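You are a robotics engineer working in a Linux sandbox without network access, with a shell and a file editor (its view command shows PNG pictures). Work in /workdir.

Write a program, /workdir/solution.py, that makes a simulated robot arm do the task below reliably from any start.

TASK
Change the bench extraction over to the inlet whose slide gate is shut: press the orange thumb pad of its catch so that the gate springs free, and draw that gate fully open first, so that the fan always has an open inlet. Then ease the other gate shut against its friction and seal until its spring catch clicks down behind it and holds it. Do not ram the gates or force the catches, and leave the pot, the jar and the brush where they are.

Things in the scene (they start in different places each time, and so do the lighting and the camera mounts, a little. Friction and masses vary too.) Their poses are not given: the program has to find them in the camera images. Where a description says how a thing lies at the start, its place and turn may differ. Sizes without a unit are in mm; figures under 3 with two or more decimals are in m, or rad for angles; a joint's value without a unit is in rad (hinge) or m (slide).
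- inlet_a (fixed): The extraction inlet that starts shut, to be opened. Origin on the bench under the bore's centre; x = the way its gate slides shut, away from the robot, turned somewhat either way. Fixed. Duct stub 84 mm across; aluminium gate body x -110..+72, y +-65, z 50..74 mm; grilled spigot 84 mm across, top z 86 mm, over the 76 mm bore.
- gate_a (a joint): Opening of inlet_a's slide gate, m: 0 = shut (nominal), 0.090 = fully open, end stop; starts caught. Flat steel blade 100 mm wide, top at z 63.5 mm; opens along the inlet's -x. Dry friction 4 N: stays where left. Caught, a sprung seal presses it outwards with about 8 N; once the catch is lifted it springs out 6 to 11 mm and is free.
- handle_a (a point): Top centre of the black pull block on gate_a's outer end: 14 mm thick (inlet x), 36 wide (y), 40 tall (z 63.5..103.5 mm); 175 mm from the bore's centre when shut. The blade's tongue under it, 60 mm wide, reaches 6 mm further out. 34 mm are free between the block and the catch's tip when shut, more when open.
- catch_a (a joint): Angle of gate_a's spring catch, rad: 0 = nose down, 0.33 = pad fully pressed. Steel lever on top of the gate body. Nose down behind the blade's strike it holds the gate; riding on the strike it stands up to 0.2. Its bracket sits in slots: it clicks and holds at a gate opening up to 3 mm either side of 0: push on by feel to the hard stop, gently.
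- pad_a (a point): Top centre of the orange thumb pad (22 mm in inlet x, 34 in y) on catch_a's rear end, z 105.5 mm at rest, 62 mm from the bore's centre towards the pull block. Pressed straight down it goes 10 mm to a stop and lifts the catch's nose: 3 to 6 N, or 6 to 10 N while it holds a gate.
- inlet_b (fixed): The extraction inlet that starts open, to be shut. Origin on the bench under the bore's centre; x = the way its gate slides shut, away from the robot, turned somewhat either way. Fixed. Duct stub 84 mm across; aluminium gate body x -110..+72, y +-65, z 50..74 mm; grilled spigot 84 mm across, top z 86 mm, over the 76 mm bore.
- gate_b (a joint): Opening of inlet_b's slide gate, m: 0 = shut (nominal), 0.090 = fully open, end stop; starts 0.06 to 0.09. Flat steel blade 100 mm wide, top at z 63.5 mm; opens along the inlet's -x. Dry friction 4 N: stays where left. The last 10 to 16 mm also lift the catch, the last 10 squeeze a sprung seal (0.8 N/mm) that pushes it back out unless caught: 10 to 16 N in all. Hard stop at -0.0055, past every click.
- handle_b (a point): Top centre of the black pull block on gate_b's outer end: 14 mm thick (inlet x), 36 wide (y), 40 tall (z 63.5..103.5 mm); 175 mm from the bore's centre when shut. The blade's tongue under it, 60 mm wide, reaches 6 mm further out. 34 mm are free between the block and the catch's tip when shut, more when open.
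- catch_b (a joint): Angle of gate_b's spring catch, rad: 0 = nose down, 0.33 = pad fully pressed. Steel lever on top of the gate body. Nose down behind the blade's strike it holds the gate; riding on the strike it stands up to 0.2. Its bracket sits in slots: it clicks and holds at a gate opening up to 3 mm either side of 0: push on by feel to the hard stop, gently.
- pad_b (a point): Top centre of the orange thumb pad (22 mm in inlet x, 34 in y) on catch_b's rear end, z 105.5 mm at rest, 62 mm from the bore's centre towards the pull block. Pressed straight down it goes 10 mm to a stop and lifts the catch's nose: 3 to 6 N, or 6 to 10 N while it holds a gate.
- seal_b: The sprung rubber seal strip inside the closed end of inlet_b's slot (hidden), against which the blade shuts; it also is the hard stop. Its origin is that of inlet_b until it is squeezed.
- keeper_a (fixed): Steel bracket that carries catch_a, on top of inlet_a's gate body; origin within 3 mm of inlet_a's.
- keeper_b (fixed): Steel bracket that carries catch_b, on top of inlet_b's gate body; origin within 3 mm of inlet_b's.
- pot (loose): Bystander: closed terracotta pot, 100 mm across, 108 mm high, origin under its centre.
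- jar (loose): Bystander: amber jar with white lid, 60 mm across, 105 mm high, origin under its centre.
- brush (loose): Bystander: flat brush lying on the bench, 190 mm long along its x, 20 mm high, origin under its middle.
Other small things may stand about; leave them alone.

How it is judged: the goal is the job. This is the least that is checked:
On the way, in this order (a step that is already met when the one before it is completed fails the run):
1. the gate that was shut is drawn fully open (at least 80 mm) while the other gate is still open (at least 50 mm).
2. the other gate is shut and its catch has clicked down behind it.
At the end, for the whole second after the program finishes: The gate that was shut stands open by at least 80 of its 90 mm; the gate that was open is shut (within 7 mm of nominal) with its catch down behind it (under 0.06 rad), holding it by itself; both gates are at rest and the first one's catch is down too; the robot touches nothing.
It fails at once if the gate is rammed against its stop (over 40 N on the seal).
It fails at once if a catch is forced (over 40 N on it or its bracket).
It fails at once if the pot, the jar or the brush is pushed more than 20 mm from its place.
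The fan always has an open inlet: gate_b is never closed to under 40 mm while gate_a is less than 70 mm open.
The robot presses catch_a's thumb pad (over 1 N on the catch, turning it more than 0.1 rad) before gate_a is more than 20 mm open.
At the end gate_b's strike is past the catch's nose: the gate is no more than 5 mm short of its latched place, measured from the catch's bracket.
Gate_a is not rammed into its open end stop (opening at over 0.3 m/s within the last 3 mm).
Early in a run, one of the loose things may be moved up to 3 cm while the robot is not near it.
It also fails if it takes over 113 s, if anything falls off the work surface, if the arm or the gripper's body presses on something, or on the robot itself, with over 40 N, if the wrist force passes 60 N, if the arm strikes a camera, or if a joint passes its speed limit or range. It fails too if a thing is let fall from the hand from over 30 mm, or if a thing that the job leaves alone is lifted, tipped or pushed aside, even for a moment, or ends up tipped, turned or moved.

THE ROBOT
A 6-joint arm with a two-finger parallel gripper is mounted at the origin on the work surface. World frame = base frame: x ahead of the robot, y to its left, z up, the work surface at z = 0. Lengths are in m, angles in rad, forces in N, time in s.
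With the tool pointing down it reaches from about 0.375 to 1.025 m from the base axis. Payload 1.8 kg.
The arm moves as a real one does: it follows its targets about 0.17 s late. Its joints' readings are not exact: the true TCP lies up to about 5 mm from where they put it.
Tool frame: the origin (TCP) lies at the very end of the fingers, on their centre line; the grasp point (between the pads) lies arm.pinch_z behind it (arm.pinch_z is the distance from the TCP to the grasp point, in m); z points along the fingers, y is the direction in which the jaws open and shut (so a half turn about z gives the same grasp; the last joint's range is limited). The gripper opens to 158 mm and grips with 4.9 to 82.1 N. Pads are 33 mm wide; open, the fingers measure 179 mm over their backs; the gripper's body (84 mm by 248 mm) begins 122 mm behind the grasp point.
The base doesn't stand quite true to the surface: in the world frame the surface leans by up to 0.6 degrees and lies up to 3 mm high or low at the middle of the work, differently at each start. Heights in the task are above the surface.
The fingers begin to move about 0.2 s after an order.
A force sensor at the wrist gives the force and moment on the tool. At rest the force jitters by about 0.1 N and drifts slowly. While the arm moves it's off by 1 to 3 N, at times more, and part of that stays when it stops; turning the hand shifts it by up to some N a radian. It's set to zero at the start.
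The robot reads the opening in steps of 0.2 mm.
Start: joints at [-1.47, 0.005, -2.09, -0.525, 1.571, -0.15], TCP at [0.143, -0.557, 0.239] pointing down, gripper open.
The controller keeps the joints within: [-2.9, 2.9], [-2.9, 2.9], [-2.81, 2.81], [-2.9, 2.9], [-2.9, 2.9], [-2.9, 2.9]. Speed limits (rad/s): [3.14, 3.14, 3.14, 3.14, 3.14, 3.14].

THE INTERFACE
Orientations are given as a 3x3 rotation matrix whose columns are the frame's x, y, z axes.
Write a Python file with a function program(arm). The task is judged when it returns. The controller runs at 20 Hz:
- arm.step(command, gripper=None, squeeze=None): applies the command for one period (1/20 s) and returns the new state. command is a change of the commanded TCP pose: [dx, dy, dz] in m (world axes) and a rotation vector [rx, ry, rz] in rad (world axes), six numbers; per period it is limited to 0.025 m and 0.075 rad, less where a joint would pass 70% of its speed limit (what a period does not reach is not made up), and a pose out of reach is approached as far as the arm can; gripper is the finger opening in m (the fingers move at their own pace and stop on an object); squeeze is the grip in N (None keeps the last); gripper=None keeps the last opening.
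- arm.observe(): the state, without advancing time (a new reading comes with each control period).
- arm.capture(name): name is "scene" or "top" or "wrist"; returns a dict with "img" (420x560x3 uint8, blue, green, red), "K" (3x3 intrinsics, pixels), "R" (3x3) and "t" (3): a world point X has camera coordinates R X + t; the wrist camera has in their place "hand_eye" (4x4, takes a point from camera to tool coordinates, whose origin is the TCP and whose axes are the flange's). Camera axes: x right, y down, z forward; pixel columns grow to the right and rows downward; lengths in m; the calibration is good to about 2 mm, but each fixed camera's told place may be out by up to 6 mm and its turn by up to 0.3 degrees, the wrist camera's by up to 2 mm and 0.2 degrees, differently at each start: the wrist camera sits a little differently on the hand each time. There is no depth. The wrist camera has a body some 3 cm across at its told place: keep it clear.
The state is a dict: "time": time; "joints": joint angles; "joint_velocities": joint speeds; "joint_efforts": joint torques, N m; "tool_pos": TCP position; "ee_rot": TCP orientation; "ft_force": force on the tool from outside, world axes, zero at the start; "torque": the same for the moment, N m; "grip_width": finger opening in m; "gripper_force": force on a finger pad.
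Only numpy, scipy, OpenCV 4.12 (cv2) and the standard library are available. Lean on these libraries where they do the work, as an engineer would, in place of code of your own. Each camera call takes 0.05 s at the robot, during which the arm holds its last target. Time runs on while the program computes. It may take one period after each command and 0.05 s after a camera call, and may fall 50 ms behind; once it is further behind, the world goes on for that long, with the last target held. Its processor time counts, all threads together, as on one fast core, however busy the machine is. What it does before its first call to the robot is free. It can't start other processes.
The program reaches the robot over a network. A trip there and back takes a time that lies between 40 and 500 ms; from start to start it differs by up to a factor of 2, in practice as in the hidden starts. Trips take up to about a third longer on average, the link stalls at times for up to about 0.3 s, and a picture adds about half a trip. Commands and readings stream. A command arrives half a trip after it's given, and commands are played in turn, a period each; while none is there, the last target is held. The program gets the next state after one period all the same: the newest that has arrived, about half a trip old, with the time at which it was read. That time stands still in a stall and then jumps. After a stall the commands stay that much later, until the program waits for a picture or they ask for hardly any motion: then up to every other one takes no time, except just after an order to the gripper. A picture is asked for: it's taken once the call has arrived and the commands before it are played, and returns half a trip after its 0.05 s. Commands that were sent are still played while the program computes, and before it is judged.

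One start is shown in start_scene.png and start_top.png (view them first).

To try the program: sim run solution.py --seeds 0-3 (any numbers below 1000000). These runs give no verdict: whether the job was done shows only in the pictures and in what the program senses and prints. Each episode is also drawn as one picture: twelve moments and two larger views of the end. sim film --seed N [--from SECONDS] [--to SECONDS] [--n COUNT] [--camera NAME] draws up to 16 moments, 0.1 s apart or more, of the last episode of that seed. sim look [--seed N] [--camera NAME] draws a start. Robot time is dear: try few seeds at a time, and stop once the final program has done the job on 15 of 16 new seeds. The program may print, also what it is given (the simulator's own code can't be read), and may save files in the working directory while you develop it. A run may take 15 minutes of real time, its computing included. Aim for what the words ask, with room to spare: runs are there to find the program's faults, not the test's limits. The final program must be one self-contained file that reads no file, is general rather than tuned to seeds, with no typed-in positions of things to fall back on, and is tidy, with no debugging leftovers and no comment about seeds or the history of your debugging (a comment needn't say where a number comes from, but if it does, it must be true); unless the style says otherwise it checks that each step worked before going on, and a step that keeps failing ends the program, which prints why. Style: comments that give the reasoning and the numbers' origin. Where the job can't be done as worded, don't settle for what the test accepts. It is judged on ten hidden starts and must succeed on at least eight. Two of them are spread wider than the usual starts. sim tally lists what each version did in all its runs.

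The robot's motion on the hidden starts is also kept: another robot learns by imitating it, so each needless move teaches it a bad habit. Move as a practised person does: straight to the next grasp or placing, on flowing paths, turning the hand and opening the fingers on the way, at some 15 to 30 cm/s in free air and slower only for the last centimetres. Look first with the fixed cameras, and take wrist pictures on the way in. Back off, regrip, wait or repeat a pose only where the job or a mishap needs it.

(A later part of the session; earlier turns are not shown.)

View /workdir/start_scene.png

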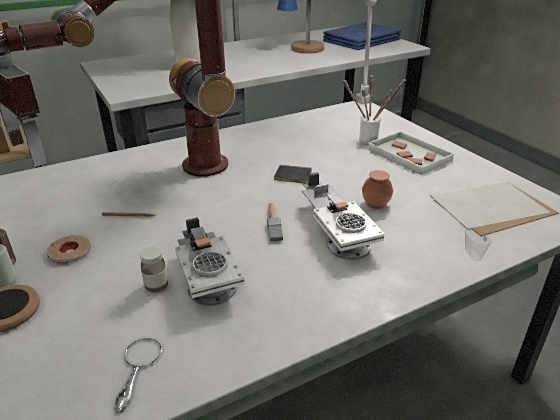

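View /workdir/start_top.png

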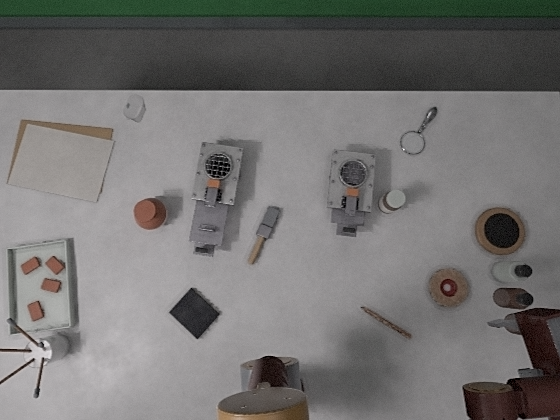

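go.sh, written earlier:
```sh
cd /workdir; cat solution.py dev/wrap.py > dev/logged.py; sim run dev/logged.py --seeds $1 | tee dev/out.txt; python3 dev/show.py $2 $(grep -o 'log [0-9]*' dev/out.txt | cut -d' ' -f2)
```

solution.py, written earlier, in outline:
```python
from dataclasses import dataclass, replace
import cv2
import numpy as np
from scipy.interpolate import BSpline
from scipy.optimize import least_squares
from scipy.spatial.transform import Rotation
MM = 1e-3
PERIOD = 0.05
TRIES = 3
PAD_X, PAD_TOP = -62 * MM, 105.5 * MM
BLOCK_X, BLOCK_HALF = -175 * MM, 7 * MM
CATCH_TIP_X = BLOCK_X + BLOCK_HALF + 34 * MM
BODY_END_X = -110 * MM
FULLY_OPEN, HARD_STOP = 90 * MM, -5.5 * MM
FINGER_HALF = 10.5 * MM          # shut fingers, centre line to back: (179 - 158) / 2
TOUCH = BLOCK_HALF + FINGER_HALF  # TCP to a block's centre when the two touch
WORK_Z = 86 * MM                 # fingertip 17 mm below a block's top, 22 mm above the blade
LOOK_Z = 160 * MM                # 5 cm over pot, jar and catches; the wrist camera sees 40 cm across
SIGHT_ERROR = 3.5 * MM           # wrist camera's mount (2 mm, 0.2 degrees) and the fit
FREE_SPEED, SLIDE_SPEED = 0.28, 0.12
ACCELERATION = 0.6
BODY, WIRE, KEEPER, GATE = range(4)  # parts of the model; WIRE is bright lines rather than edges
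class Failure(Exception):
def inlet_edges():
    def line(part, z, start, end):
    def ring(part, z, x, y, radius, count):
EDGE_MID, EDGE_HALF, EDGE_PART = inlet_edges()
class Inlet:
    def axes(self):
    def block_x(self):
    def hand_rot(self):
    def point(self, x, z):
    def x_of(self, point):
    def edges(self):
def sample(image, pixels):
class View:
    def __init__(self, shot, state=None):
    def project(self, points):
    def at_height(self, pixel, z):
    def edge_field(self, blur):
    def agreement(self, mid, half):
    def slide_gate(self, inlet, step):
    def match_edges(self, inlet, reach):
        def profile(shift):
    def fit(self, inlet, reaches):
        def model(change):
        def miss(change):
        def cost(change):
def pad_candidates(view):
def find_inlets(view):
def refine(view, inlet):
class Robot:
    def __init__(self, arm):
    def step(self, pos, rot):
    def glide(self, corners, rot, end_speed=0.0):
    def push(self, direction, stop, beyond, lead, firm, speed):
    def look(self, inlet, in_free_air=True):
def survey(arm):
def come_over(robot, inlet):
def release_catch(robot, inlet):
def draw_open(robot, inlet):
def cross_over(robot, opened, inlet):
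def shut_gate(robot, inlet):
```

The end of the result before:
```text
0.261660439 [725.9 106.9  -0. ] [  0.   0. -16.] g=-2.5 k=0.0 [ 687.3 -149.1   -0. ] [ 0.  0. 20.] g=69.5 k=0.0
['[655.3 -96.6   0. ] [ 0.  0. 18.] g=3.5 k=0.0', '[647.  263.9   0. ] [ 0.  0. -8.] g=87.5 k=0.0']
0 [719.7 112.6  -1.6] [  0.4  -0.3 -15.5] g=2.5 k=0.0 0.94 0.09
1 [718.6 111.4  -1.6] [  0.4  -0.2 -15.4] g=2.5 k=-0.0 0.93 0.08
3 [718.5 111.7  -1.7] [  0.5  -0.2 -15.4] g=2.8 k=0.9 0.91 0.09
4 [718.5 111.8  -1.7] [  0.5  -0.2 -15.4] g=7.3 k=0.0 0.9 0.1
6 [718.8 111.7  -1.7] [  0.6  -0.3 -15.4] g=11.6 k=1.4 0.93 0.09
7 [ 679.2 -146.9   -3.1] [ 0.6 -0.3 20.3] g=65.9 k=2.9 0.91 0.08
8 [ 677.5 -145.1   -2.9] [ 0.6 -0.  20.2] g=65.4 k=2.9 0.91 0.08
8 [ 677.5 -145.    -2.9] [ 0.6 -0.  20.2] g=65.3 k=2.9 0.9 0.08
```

```bash
cd /workdir; bash dev/go.sh 0 -v
```

```text
seed 0: ran (21.93 s, 0.53 s of it while the program computed)
  peaks (forces smoothed over 0.04 s; joint_speed as a share of its limit): {'wrist_N': 39.23, 'joint_speed': 0.36}
  printed:
    Done: first gate at its end stop, second caught at -1.5 mm.
    log 6324
seed 0 drawn, picture: /workdir/pics/film_4_0.png
1 run
== 6324
 pic top 0 0.37 jv 0.002
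 pic wrist 74 4.84 jv 0.014 [720.1 112.2  -2.3] [  0.4  -0.3 -15.5] g=2.5 k=0.5 q=0.93 moved [-5.8  5.3 -2.3]
 pic wrist 116 7.62 jv 0.002 [718.8 112.   -1.9] [  0.7  -0.3 -15.5] g=9.1 k=0.7 q=0.90 moved [-1.3 -0.2  0.4]
 pic wrist 238 14.38 jv 0.008 [ 677.4 -147.6   -3.7] [ 0.3 -0.  20.2] g=65.8 k=2.3 q=0.84 moved [-9.9  1.4 -3.7]
 pic wrist 344 20.32 jv 0.011 [ 676.7 -146.1   -2.5] [ 1.   0.  20.2] g=-1.5 k=2.7 q=0.91 moved [-0.7  1.5  1.3]
 min r 0.443 min q3 -2.45 q6 2.03
  ('glide', 0, 70) 0.64
  ('look', 70, 74) 4.13
  ('glide', 74, 86) 5.0
 push False t=5.6 n=26 Fmax=6.0 at x=-3.1 cmdmax=0.0 |F|max=9.8 bias=-0.4
    82 5.40 cmd  -32.2 meas  -72.4 F  -1.0 [-27.   -0.7  -0.2] [ 1.  -0.5 -0.6] 
    84 5.46 cmd  -23.1 meas  -72.2 F  -0.4 [-26.7  -0.6  -0.2] [ 0.8 -0.9 -0.1] 
    86 5.62 cmd  -18.5 meas  -65.8 F  -0.3 [-23.7  -0.4  -0.1] [ 0.1 -0.3  0.1] 
    88 5.72 cmd  -14.5 meas  -57.8 F   0.7 [-16.1   0.9  -0.1] [ 1.7 -1.6  1.1] 
    90 5.78 cmd  -10.6 meas  -49.9 F   0.6 [-10.8   2.8  -0. ] [ 2.2 -1.2  1. ] 
    92 5.88 cmd   -7.7 meas  -35.6 F  -0.9 [-6.5  3.7 -0. ] [ 1.5 -1.1 -0.5] 
    94 6.00 cmd   -5.5 meas  -25.7 F  -1.4 [-2.2  3.   0. ] [ 1.9 -0.1 -1. ] 
    96 6.11 cmd   -3.9 meas  -23.4 F  -0.4 [1.6 2.4 0. ] [ 1.6 -0.1 -0. ] 
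    98 6.22 cmd   -2.7 meas  -19.7 F  -0.2 [3.  1.4 0. ] [ 1.4 -1.2  0.2] 
    100 6.29 cmd   -1.9 meas  -16.2 F  -0.4 [2.2 1.1 0. ] [ 1.  -0.9 -0. ] 
    102 6.41 cmd   -1.3 meas  -11.0 F   4.5 [1.2 0.6 0. ] [ 0.1 -0.3  4.9] 
    104 6.51 cmd   -0.8 meas   -9.4 F   4.8 [2.1 0.3 0. ] [-0.8 -1.1  5.2] 
    106 6.59 cmd   -0.4 meas   -7.9 F   3.7 [2.7 0.1 0. ] [ 2.2 -0.8  4.1] 
    108 6.71 cmd   -0.2 meas   -6.3 F   3.5 [ 3.3 -0.1  0. ] [ 5.5 -0.7  3.9] 
    110 6.76 cmd   -0.0 meas   -5.7 F   3.2 [ 3.5 -0.1  0. ] [ 6.6 -0.8  3.6] 
    112 6.86 cmd    0.0 meas   -4.8 F   4.6 [ 3.5 -0.2  0. ] [ 6.6 -1.2  5. ] *
    114 7.02 cmd    0.0 meas   -4.1 F   5.7 [ 3.8 -0.2  0. ] [ 6.1 -1.1  6.1] *
    116 7.76 cmd   -0.8 meas   -3.1 F   5.7 [ 4.  -0.3  0. ] [ 6.6 -1.2  6.2] *
    118 7.86 cmd   -6.6 meas   -3.1 F   5.8 [ 4.  -0.3  0. ] [ 6.6 -1.3  6.2] *
    120 7.91 cmd  -18.1 meas   -3.1 F   5.8 [ 4.  -0.3  0. ] [ 6.6 -1.3  6.2] *
    122 8.06 cmd  -30.0 meas   -3.1 F   5.7 [ 4.  -0.3  0. ] [ 6.6 -1.2  6.1] *
    124 8.16 cmd  -38.2 meas   -3.1 F   5.8 [ 4.  -0.3  0. ] [ 6.6 -1.3  6.2] *
    126 8.25 cmd  -42.5 meas   -3.1 F   6.0 [ 4.  -0.3  0. ] [ 6.6 -1.3  6.4] *
    128 8.36 cmd  -42.4 meas   -5.1 F   4.9 [ 3.3 -0.2  0. ] [ 8.  -1.7  5.4] *
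    130 8.46 cmd  -38.6 meas   -9.8 F  -1.3 [-4.   0.6 -0. ] [ 2.3  0.9 -0.9] *
    132 8.57 cmd  -31.7 meas  -22.6 F  -1.6 [-10.6   0.   -0.1] [ 2.6 -1.3 -1.2] *
  ('look', 112, 116) 6.86
  ('glide', 116, 142) 7.76
 push True t=9.1 n=44 Fmax=28.9 at x=0.6 cmdmax=5.2 |F|max=40.6 bias=-0.4
    138 8.79 cmd  -89.0 meas -151.0 F   2.8 [-1.1 -3.3 51. ] [ 3.1 -0.8  0.6] 
    140 8.94 cmd  -85.2 meas -118.2 F  -0.6 [-1.2 -3.5 48.1] [-0.5 -0.9 -0.2] 
    142 9.07 cmd  -79.4 meas -101.3 F  -0.3 [-1.  -3.1 41.8] [-0.1 -0.8  0.3] 
    144 9.16 cmd  -68.4 meas  -95.1 F  -0.2 [-0.9 -2.7 35.7] [-0.1 -1.  -0.2] 
    146 9.25 cmd  -56.4 meas  -94.4 F   1.6 [-0.4 -1.  28.3] [ 2.  -0.2  1.4] 
    148 9.33 cmd  -44.4 meas  -91.3 F   1.8 [-0.5 -1.6 16.8] [ 2.1 -0.6 -1.5] 
    150 9.43 cmd  -32.6 meas  -87.6 F   1.1 [-0.5 -1.8  7.4] [ 1.3 -0.8 -0.7] 
    152 9.53 cmd  -23.3 meas  -83.0 F   1.9 [-0.2 -0.8  3. ] [ 2.1 -0.8 -0.8] 
    154 9.60 cmd  -16.4 meas  -79.0 F   5.0 [-0.1 -0.2  1.2] [ 5.  -2.1  3.4] 
    156 9.70 cmd  -11.4 meas  -70.4 F   6.8 [-0.1 -0.2  0.6] [ 6.9 -2.2  2.5] 
    158 9.87 cmd   -7.7 meas  -50.5 F   5.8 [-0.1 -0.2  0.8] [ 5.6 -3.3  3.2] 
    160 9.95 cmd   -5.0 meas  -40.5 F   5.6 [-0.1 -0.3  0.8] [ 5.3 -3.2  3.8] 
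    162 10.05 cmd   -3.0 meas  -29.6 F   4.9 [-0.  -0.1  0.5] [ 4.9 -2.2  3.6] 
    164 10.16 cmd   -1.6 meas  -20.8 F   4.9 [-0.  -0.   0.2] [ 4.9 -2.4  3.2] 
    166 10.26 cmd   -0.5 meas  -14.5 F   4.5 [ 0.   0.1 -0. ] [ 4.2 -2.9  3. ] 
    168 10.35 cmd    0.3 meas  -10.2 F   5.0 [ 0.1  0.2 -0.2] [ 4.6 -3.4  3. ] 
    170 10.46 cmd    0.9 meas   -6.6 F   4.9 [ 0.1  0.3 -0.3] [ 4.7 -2.8  2.8] 
    172 10.56 cmd    1.3 meas   -4.2 F   4.8 [ 0.1  0.3 -0.3] [ 4.5 -3.   3.2] 
    174 10.67 cmd    1.7 meas   -2.4 F   5.2 [ 0.1  0.3 -0.2] [ 4.8 -3.4  3.5] 
    176 10.76 cmd    2.3 meas   -1.2 F   4.6 [ 0.1  0.3 -0.2] [ 4.2 -3.5  3.4] 
    178 10.84 cmd    3.0 meas   -0.4 F   4.7 [ 0.1  0.3 -0.2] [ 4.4 -3.4  3.1] 
    180 10.93 cmd    3.7 meas    0.3 F   4.8 [ 0.1  0.3 -0.2] [ 4.4 -3.5  3. ] 
    182 11.03 cmd    4.5 meas    0.6 F   6.9 [ 0.1  0.2 -0.2] [ 6.7 -3.1  0.4] 
    184 11.16 cmd    5.0 meas    0.6 F  10.4 [ 0.1  0.2 -0.1] [10.6 -2.4 -4.5] 
    186 11.27 cmd    4.4 meas    0.6 F  14.2 [ 0.   0.2 -0. ] [14.7 -1.8 -9.2] *
    188 11.34 cmd   -0.1 meas    0.6 F  16.8 [0.  0.2 0. ] [ 17.6  -1.3 -12.7] *
    190 11.42 cmd   -4.2 meas    0.6 F  20.0 [0.  0.1 0. ] [ 20.9  -1.1 -16.6] *
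    192 11.51 cmd   -5.8 meas    0.6 F  24.2 [0.  0.1 0.1] [ 25.5  -0.2 -22. ] *
    194 11.66 cmd   -6.0 meas    0.6 F  27.5 [-0.  -0.   0.5] [ 28.9  -0.4 -24.9] *
    196 11.73 cmd   -6.6 meas    0.6 F  28.9 [-0.  -0.   0.5] [ 30.5  -0.1 -26.8] *
    198 11.84 cmd   -8.3 meas    0.6 F  24.8 [-0.1 -0.3  1.2] [ 25.7  -2.  -21.7] *
    200 11.96 cmd  -10.9 meas    0.7 F  19.4 [-0.4 -1.2  6. ] [ 19.3  -4.8 -18.2] *
    202 12.05 cmd  -14.5 meas    0.7 F   9.3 [-0.1  0.  15.7] [ 9.  -3.8 -8.6] *
    204 12.15 cmd  -18.6 meas    1.8 F   1.2 [ 1.1  4.2 27.6] [1.9 0.7 0.1] *
    206 12.27 cmd  -22.7 meas    1.2 F  -0.1 [ 0.4  1.9 36.9] [ 0.6  1.3 -0.9] *
  ('glide', 186, 234) 11.27
  ('look', 234, 238) 13.65
  ('glide', 238, 253) 14.5
 push True t=15.3 n=71 Fmax=24.5 at x=0.9 cmdmax=8.7 |F|max=34.7 bias=-0.2
    249 15.04 cmd  -78.7 meas  -70.9 F   0.4 [ 1.3 -3.8 76.1] [-0.8  0.4 -0.1] 
    251 15.18 cmd  -75.4 meas  -73.2 F   0.0 [ 1.5 -4.3 67.1] [-0.5  0.8  0.9] 
    253 15.27 cmd  -69.8 meas  -76.2 F   0.3 [ 1.1 -3.3 54.7] [-0.7  0.6  0.1] 
    255 15.37 cmd  -58.8 meas  -78.8 F   0.3 [ 1.1 -3.  37.9] [-0.4 -0.4 -0.4] 
    257 15.47 cmd  -46.8 meas  -80.2 F   0.7 [ 0.7 -2.1 21.1] [-1.1  0.3 -1.2] 
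    259 15.52 cmd  -34.8 meas  -80.1 F   0.8 [ 0.7 -1.9 14.3] [-1.2  0.4 -1.1] 
    261 15.67 cmd  -24.4 meas  -78.7 F   0.5 [ 1.2 -3.4  2.7] [-0.4 -0.8 -1.2] 
    263 15.78 cmd  -16.7 meas  -73.0 F   1.0 [ 0.1 -0.2 -1.4] [-1.6  1.1 -1.5] 
    265 15.84 cmd  -11.1 meas  -68.4 F   7.6 [-0.   0.  -2.2] [-8.8  1.4  2.4] 
    267 15.91 cmd   -6.9 meas  -60.6 F   3.6 [ 0.   0.  -2.1] [-4.5  1.5 -2.7] 
    269 16.07 cmd   -3.9 meas  -41.9 F   4.6 [ 0.1 -0.2 -2.1] [-5.6  1.5 -2.6] 
    271 16.16 cmd   -1.7 meas  -32.2 F   4.5 [ 0.1 -0.2 -2.1] [-5.6  1.6 -2.6] 
    273 16.22 cmd   -0.0 meas  -26.9 F   4.4 [ 0.1 -0.2 -2.2] [-5.4  1.3 -2.7] 
    275 16.32 cmd    1.2 meas  -20.1 F   4.5 [ 0.1 -0.3 -2.2] [-5.4  1.1 -3.4] 
    277 16.40 cmd    2.0 meas  -15.4 F   5.2 [ 0.2 -0.4 -1.8] [-5.8  0.  -4. ] 
    279 16.55 cmd    2.7 meas  -11.1 F  12.9 [ 0.2 -0.6 -1.9] [-14.9   2.7   4.5] 
    281 16.67 cmd    3.2 meas   -8.2 F  12.8 [ 0.2 -0.6 -1.9] [-14.6   2.1   4.1] 
    283 16.76 cmd    3.5 meas   -5.6 F   9.5 [ 0.2 -0.6 -1.8] [-10.8   1.1  -0.7] 
    285 16.82 cmd    3.8 meas   -5.2 F  13.3 [ 0.2 -0.6 -1.9] [-15.2   2.3   4.2] 
    287 16.93 cmd    4.0 meas   -3.7 F  11.3 [ 0.2 -0.6 -1.9] [-12.7   1.2   2.2] 
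    289 17.07 cmd    4.3 meas   -2.3 F  12.0 [ 0.2 -0.6 -1.9] [-13.6   1.7   3.1] 
    291 17.17 cmd    4.7 meas   -2.2 F  13.7 [ 0.2 -0.6 -1.9] [-15.7   2.2   5.8] 
    293 17.27 cmd    5.0 meas   -1.8 F  14.1 [ 0.2 -0.6 -1.9] [-16.    2.3   6. ] 
    295 17.32 cmd    5.3 meas   -1.7 F  14.2 [ 0.2 -0.6 -1.9] [-16.2   2.2   6.1] 
    297 17.42 cmd    5.6 meas   -1.4 F  14.5 [ 0.2 -0.6 -1.9] [-16.5   2.2   6.1] 
    299 17.56 cmd    5.9 meas   -1.1 F  15.0 [ 0.2 -0.6 -1.9] [-17.    2.3   6.3] 
    301 17.66 cmd    6.2 meas   -0.8 F  15.2 [ 0.2 -0.6 -1.9] [-17.3   2.5   6.7] 
    303 17.77 cmd    6.5 meas   -0.6 F  15.5 [ 0.2 -0.6 -1.9] [-17.7   2.5   6.9] 
    305 17.84 cmd    6.7 meas   -0.3 F  15.4 [ 0.2 -0.6 -1.9] [-17.7   2.8   7.3] 
    307 17.97 cmd    7.0 meas   -0.0 F  15.7 [ 0.2 -0.6 -1.9] [-18.    2.8   7.6] 
    309 18.05 cmd    7.3 meas    0.2 F  15.8 [ 0.2 -0.6 -1.9] [-18.    2.8   8. ] 
    311 18.15 cmd    7.5 meas    0.5 F  15.9 [ 0.2 -0.6 -1.9] [-18.2   2.9   8.2] 
    313 18.27 cmd    7.8 meas    0.8 F  16.3 [ 0.2 -0.6 -1.9] [-18.7   2.9   8.4] 
    315 18.37 cmd    8.1 meas    0.9 F  17.3 [ 0.2 -0.7 -1.9] [-19.8   3.1   9.8] 
    317 18.38 cmd    8.3 meas    0.9 F  17.4 [ 0.3 -0.7 -1.9] [-19.9   3.3  10. ] 
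    319 18.54 cmd    8.5 meas    0.9 F  19.2 [ 0.3 -0.7 -1.9] [-22.1   3.8  12.4] 
    321 18.62 cmd    8.6 meas    0.9 F  20.1 [ 0.3 -0.7 -2. ] [-23.2   4.   13.5] 
    323 18.76 cmd    8.7 meas    0.9 F  21.6 [ 0.3 -0.7 -2. ] [-24.9   4.5  15.2] 
    325 18.88 cmd    5.8 meas    0.9 F  22.7 [ 0.3 -0.7 -2. ] [-26.2   4.8  16.6] *
    327 18.94 cmd   -1.5 meas    0.9 F  23.1 [ 0.3 -0.7 -2. ] [-26.5   4.7  17.2] *
    329 19.07 cmd   -8.6 meas    0.9 F  24.1 [ 0.3 -0.7 -2. ] [-27.8   5.2  18.6] *
    331 19.18 cmd  -13.7 meas    0.9 F  24.4 [ 0.3 -0.7 -2. ] [-28.3   5.6  19.1] *
    333 19.27 cmd  -16.2 meas    0.9 F  24.4 [ 0.3 -0.7 -2. ] [-28.3   5.5  19.1] *
    335 19.28 cmd  -16.9 meas    0.9 F  24.5 [ 0.3 -0.8 -2. ] [-28.4   5.5  19.1] *
    337 19.38 cmd  -17.1 meas    0.8 F   8.5 [ 0.2 -0.5 -1.7] [-8.1 -3.3 -8. ] *
    339 19.54 cmd  -17.1 meas   -2.5 F   0.4 [-0.1  0.1 10.3] [-0.8  0.5 -1.9] *
    341 19.64 cmd  -17.1 meas   -6.7 F   0.5 [ 0.2 -0.5 26. ] [-0.7  0.1  0.3] *
  ('glide', 324, 340) 18.82
  ('look', 340, 344) 19.59
```

View /workdir/pics/film_4_0.png

```bash
cd /workdir; cat > dev/t5.py <<'E'
import sys,pickle; sys.path.insert(0,'/workdir')
from solution import *
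c=pickle.load(open('/workdir/dev/e0.pkl','rb'))[0]; ref=c['img'].copy()
sift=cv2.SIFT_create(contrastThreshold=0.02); m=np.full(ref.shape[:2],255,np.uint8); m[110:290,120:400]=0; m[330:,200:]=0; m[:95]=0
k0,d0=sift.detectAndCompute(ref,m)
for i in range(40):
    im=cv2.imread(f'dev/top/{i}.png'); k,d=sift.detectAndCompute(im,m)
    g=[a for a,b in cv2.BFMatcher().knnMatch(d,d0,k=2) if a.distance<.8*b.distance]
    H,inl=cv2.findHomography(np.float32([k[a.queryIdx].pt for a in g]),np.float32([k0[a.trainIdx].pt for a in g]),cv2.RANSAC,1.5)
    f=find_inlets(View(dict(c,img=cv2.warpPerspective(im,H,(560,420),flags=cv2.INTER_CUBIC))))
    A,B=f; r=lambda I,x:round(float(np.hypot(*I.point(x,0)[:2])),3)
    print(i,inl.sum(),'A',A.origin[:2].round(2),round(np.degrees(A.turn[2])),'B',B.origin[:2].round(2),round(np.degrees(B.turn[2])),'rA_end',r(A,-.2475),'rB_start',r(B,B.block_x-.0265),'rB_full',r(B,-.265))
E
python3 dev/t5.py
```

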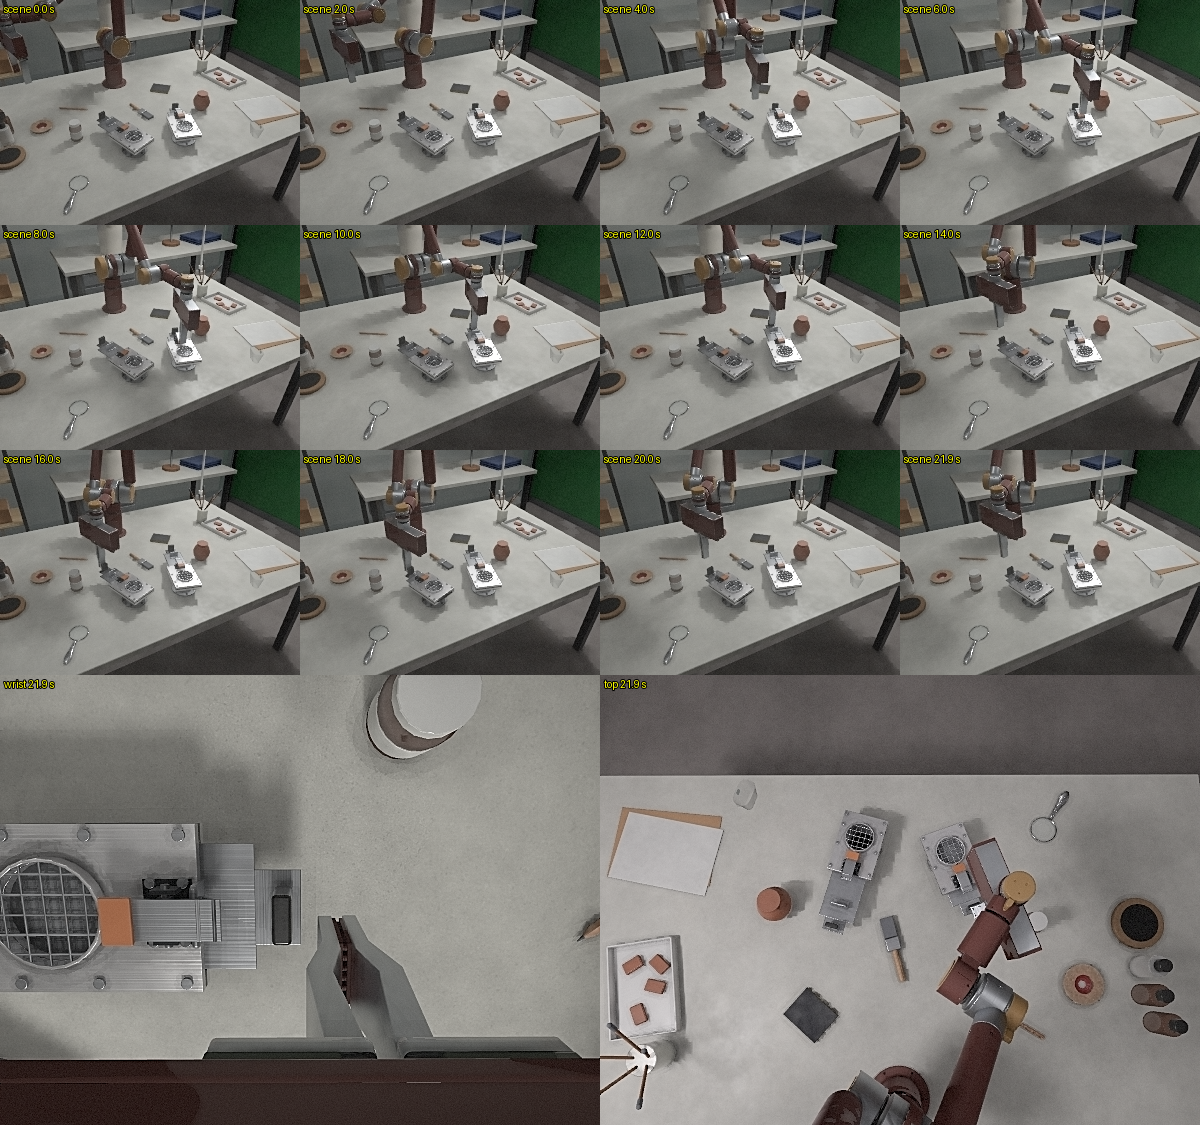

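```text
0 167 A [0.73 0.11] -16 B [ 0.69 -0.15] 20 rA_end 0.518 rB_start 0.496 rB_full 0.5
1 22 A [ 0.65 -0.09] 16 B [0.64 0.27] -8 rA_end 0.443 rB_start 0.485 rB_full 0.491
2 18 A [0.7  0.07] -34 B [ 0.71 -0.15] -4 rA_end 0.54 rB_start 0.449 rB_full 0.463
3 26 A [ 0.6  -0.09] 4 B [0.68 0.26] 16 rA_end 0.372 rB_start 0.435 rB_full 0.461
4 15 A [0.73 0.12] -6 B [ 0.69 -0.28] -26 rA_end 0.511 rB_start 0.468 rB_full 0.48
5 42 A [ 0.61 -0.14] -4 B [0.69 0.26] -12 rA_end 0.385 rB_start 0.518 rB_full 0.533
6 14 A [0.65 0.23] 0 B [ 0.74 -0.06] -6 rA_end 0.465 rB_start 0.46 rB_full 0.475
7 15 A [ 0.63 -0.2 ] -34 B [0.69 0.2 ] -10 rA_end 0.429 rB_start 0.482 rB_full 0.493
8 11 A [0.67 0.21] -8 B [ 0.62 -0.19] 8 rA_end 0.488 rB_start 0.413 rB_full 0.42
9 55 A [ 0.62 -0.02] 26 B [0.69 0.22] 26 rA_end 0.418 rB_start 0.45 rB_full 0.467
10 25 A [0.64 0.05] -26 B [ 0.7  -0.22] 8 rA_end 0.448 rB_start 0.491 rB_full 0.51
11 12 A [0.68 0.08] -10 B [ 0.64 -0.31] -36 rA_end 0.453 rB_start 0.438 rB_full 0.455
12 18 A [ 0.67 -0.27] -4 B [0.61 0.23] -8 rA_end 0.491 rB_start 0.438 rB_full 0.444
13 32 A [ 0.59 -0.02] 10 B [0.62 0.26] -12 rA_end 0.356 rB_start 0.473 rB_full 0.477
14 14 A [ 0.68 -0.12] -2 B [0.69 0.16] 8 rA_end 0.45 rB_start 0.431 rB_full 0.443
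15 11 A [0.64 0.13] -28 B [ 0.7  -0.12] -14 rA_end 0.491 rB_start 0.419 rB_full 0.446
16 16 A [ 0.64 -0.06] 20 B [0.69 0.15] 12 rA_end 0.431 rB_start 0.411 rB_full 0.438
17 38 A [0.73 0.1 ] -2 B [ 0.69 -0.14] 8 rA_end 0.491 rB_start 0.471 rB_full 0.464
18 20 A [ 0.69 -0.12] 8 B [0.69 0.26] 16 rA_end 0.471 rB_start 0.473 rB_full 0.47
19 23 A [ 0.61 -0.27] -8 B [0.62 0.26] 4 rA_end 0.429 rB_start 0.422 rB_full 0.435
20 11 A [ 0.62 -0.22] 2 B [0.71 0.11] 18 rA_end 0.434 rB_start 0.447 rB_full 0.461
21 13 A [0.67 0.26] 14 B [ 0.68 -0.07] -24 rA_end 0.476 rB_start 0.418 rB_full 0.439
22 16 A [ 0.62 -0.21] -18 B [0.68 0.02] -16 rA_end 0.403 rB_start 0.421 rB_full 0.439
23 17 A [0.63 0.31] 2 B [ 0.65 -0.25] -16 rA_end 0.489 rB_start 0.431 rB_full 0.434
24 20 A [ 0.64 -0.1 ] -8 B [0.72 0.12] 2 rA_end 0.396 rB_start 0.449 rB_full 0.463
25 10 A [0.58 0.02] -20 B [ 0.64 -0.26] 6 rA_end 0.367 rB_start 0.469 rB_full 0.478
26 19 A [0.62 0.05] 10 B [ 0.68 -0.21] 0 rA_end 0.374 rB_start 0.462 rB_full 0.467
27 13 A [ 0.61 -0.3 ] -36 B [0.7  0.08] -10 rA_end 0.443 rB_start 0.45 rB_full 0.455
Traceback (most recent call last):
  File "/workdir/dev/t5.py", line 11, in <module>
    A,B=f; r=lambda I,x:round(float(np.hypot(*I.point(x,0)[:2])),3)
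    ^^^
ValueError: not enough values to unpack (expected 2, got 0)
```

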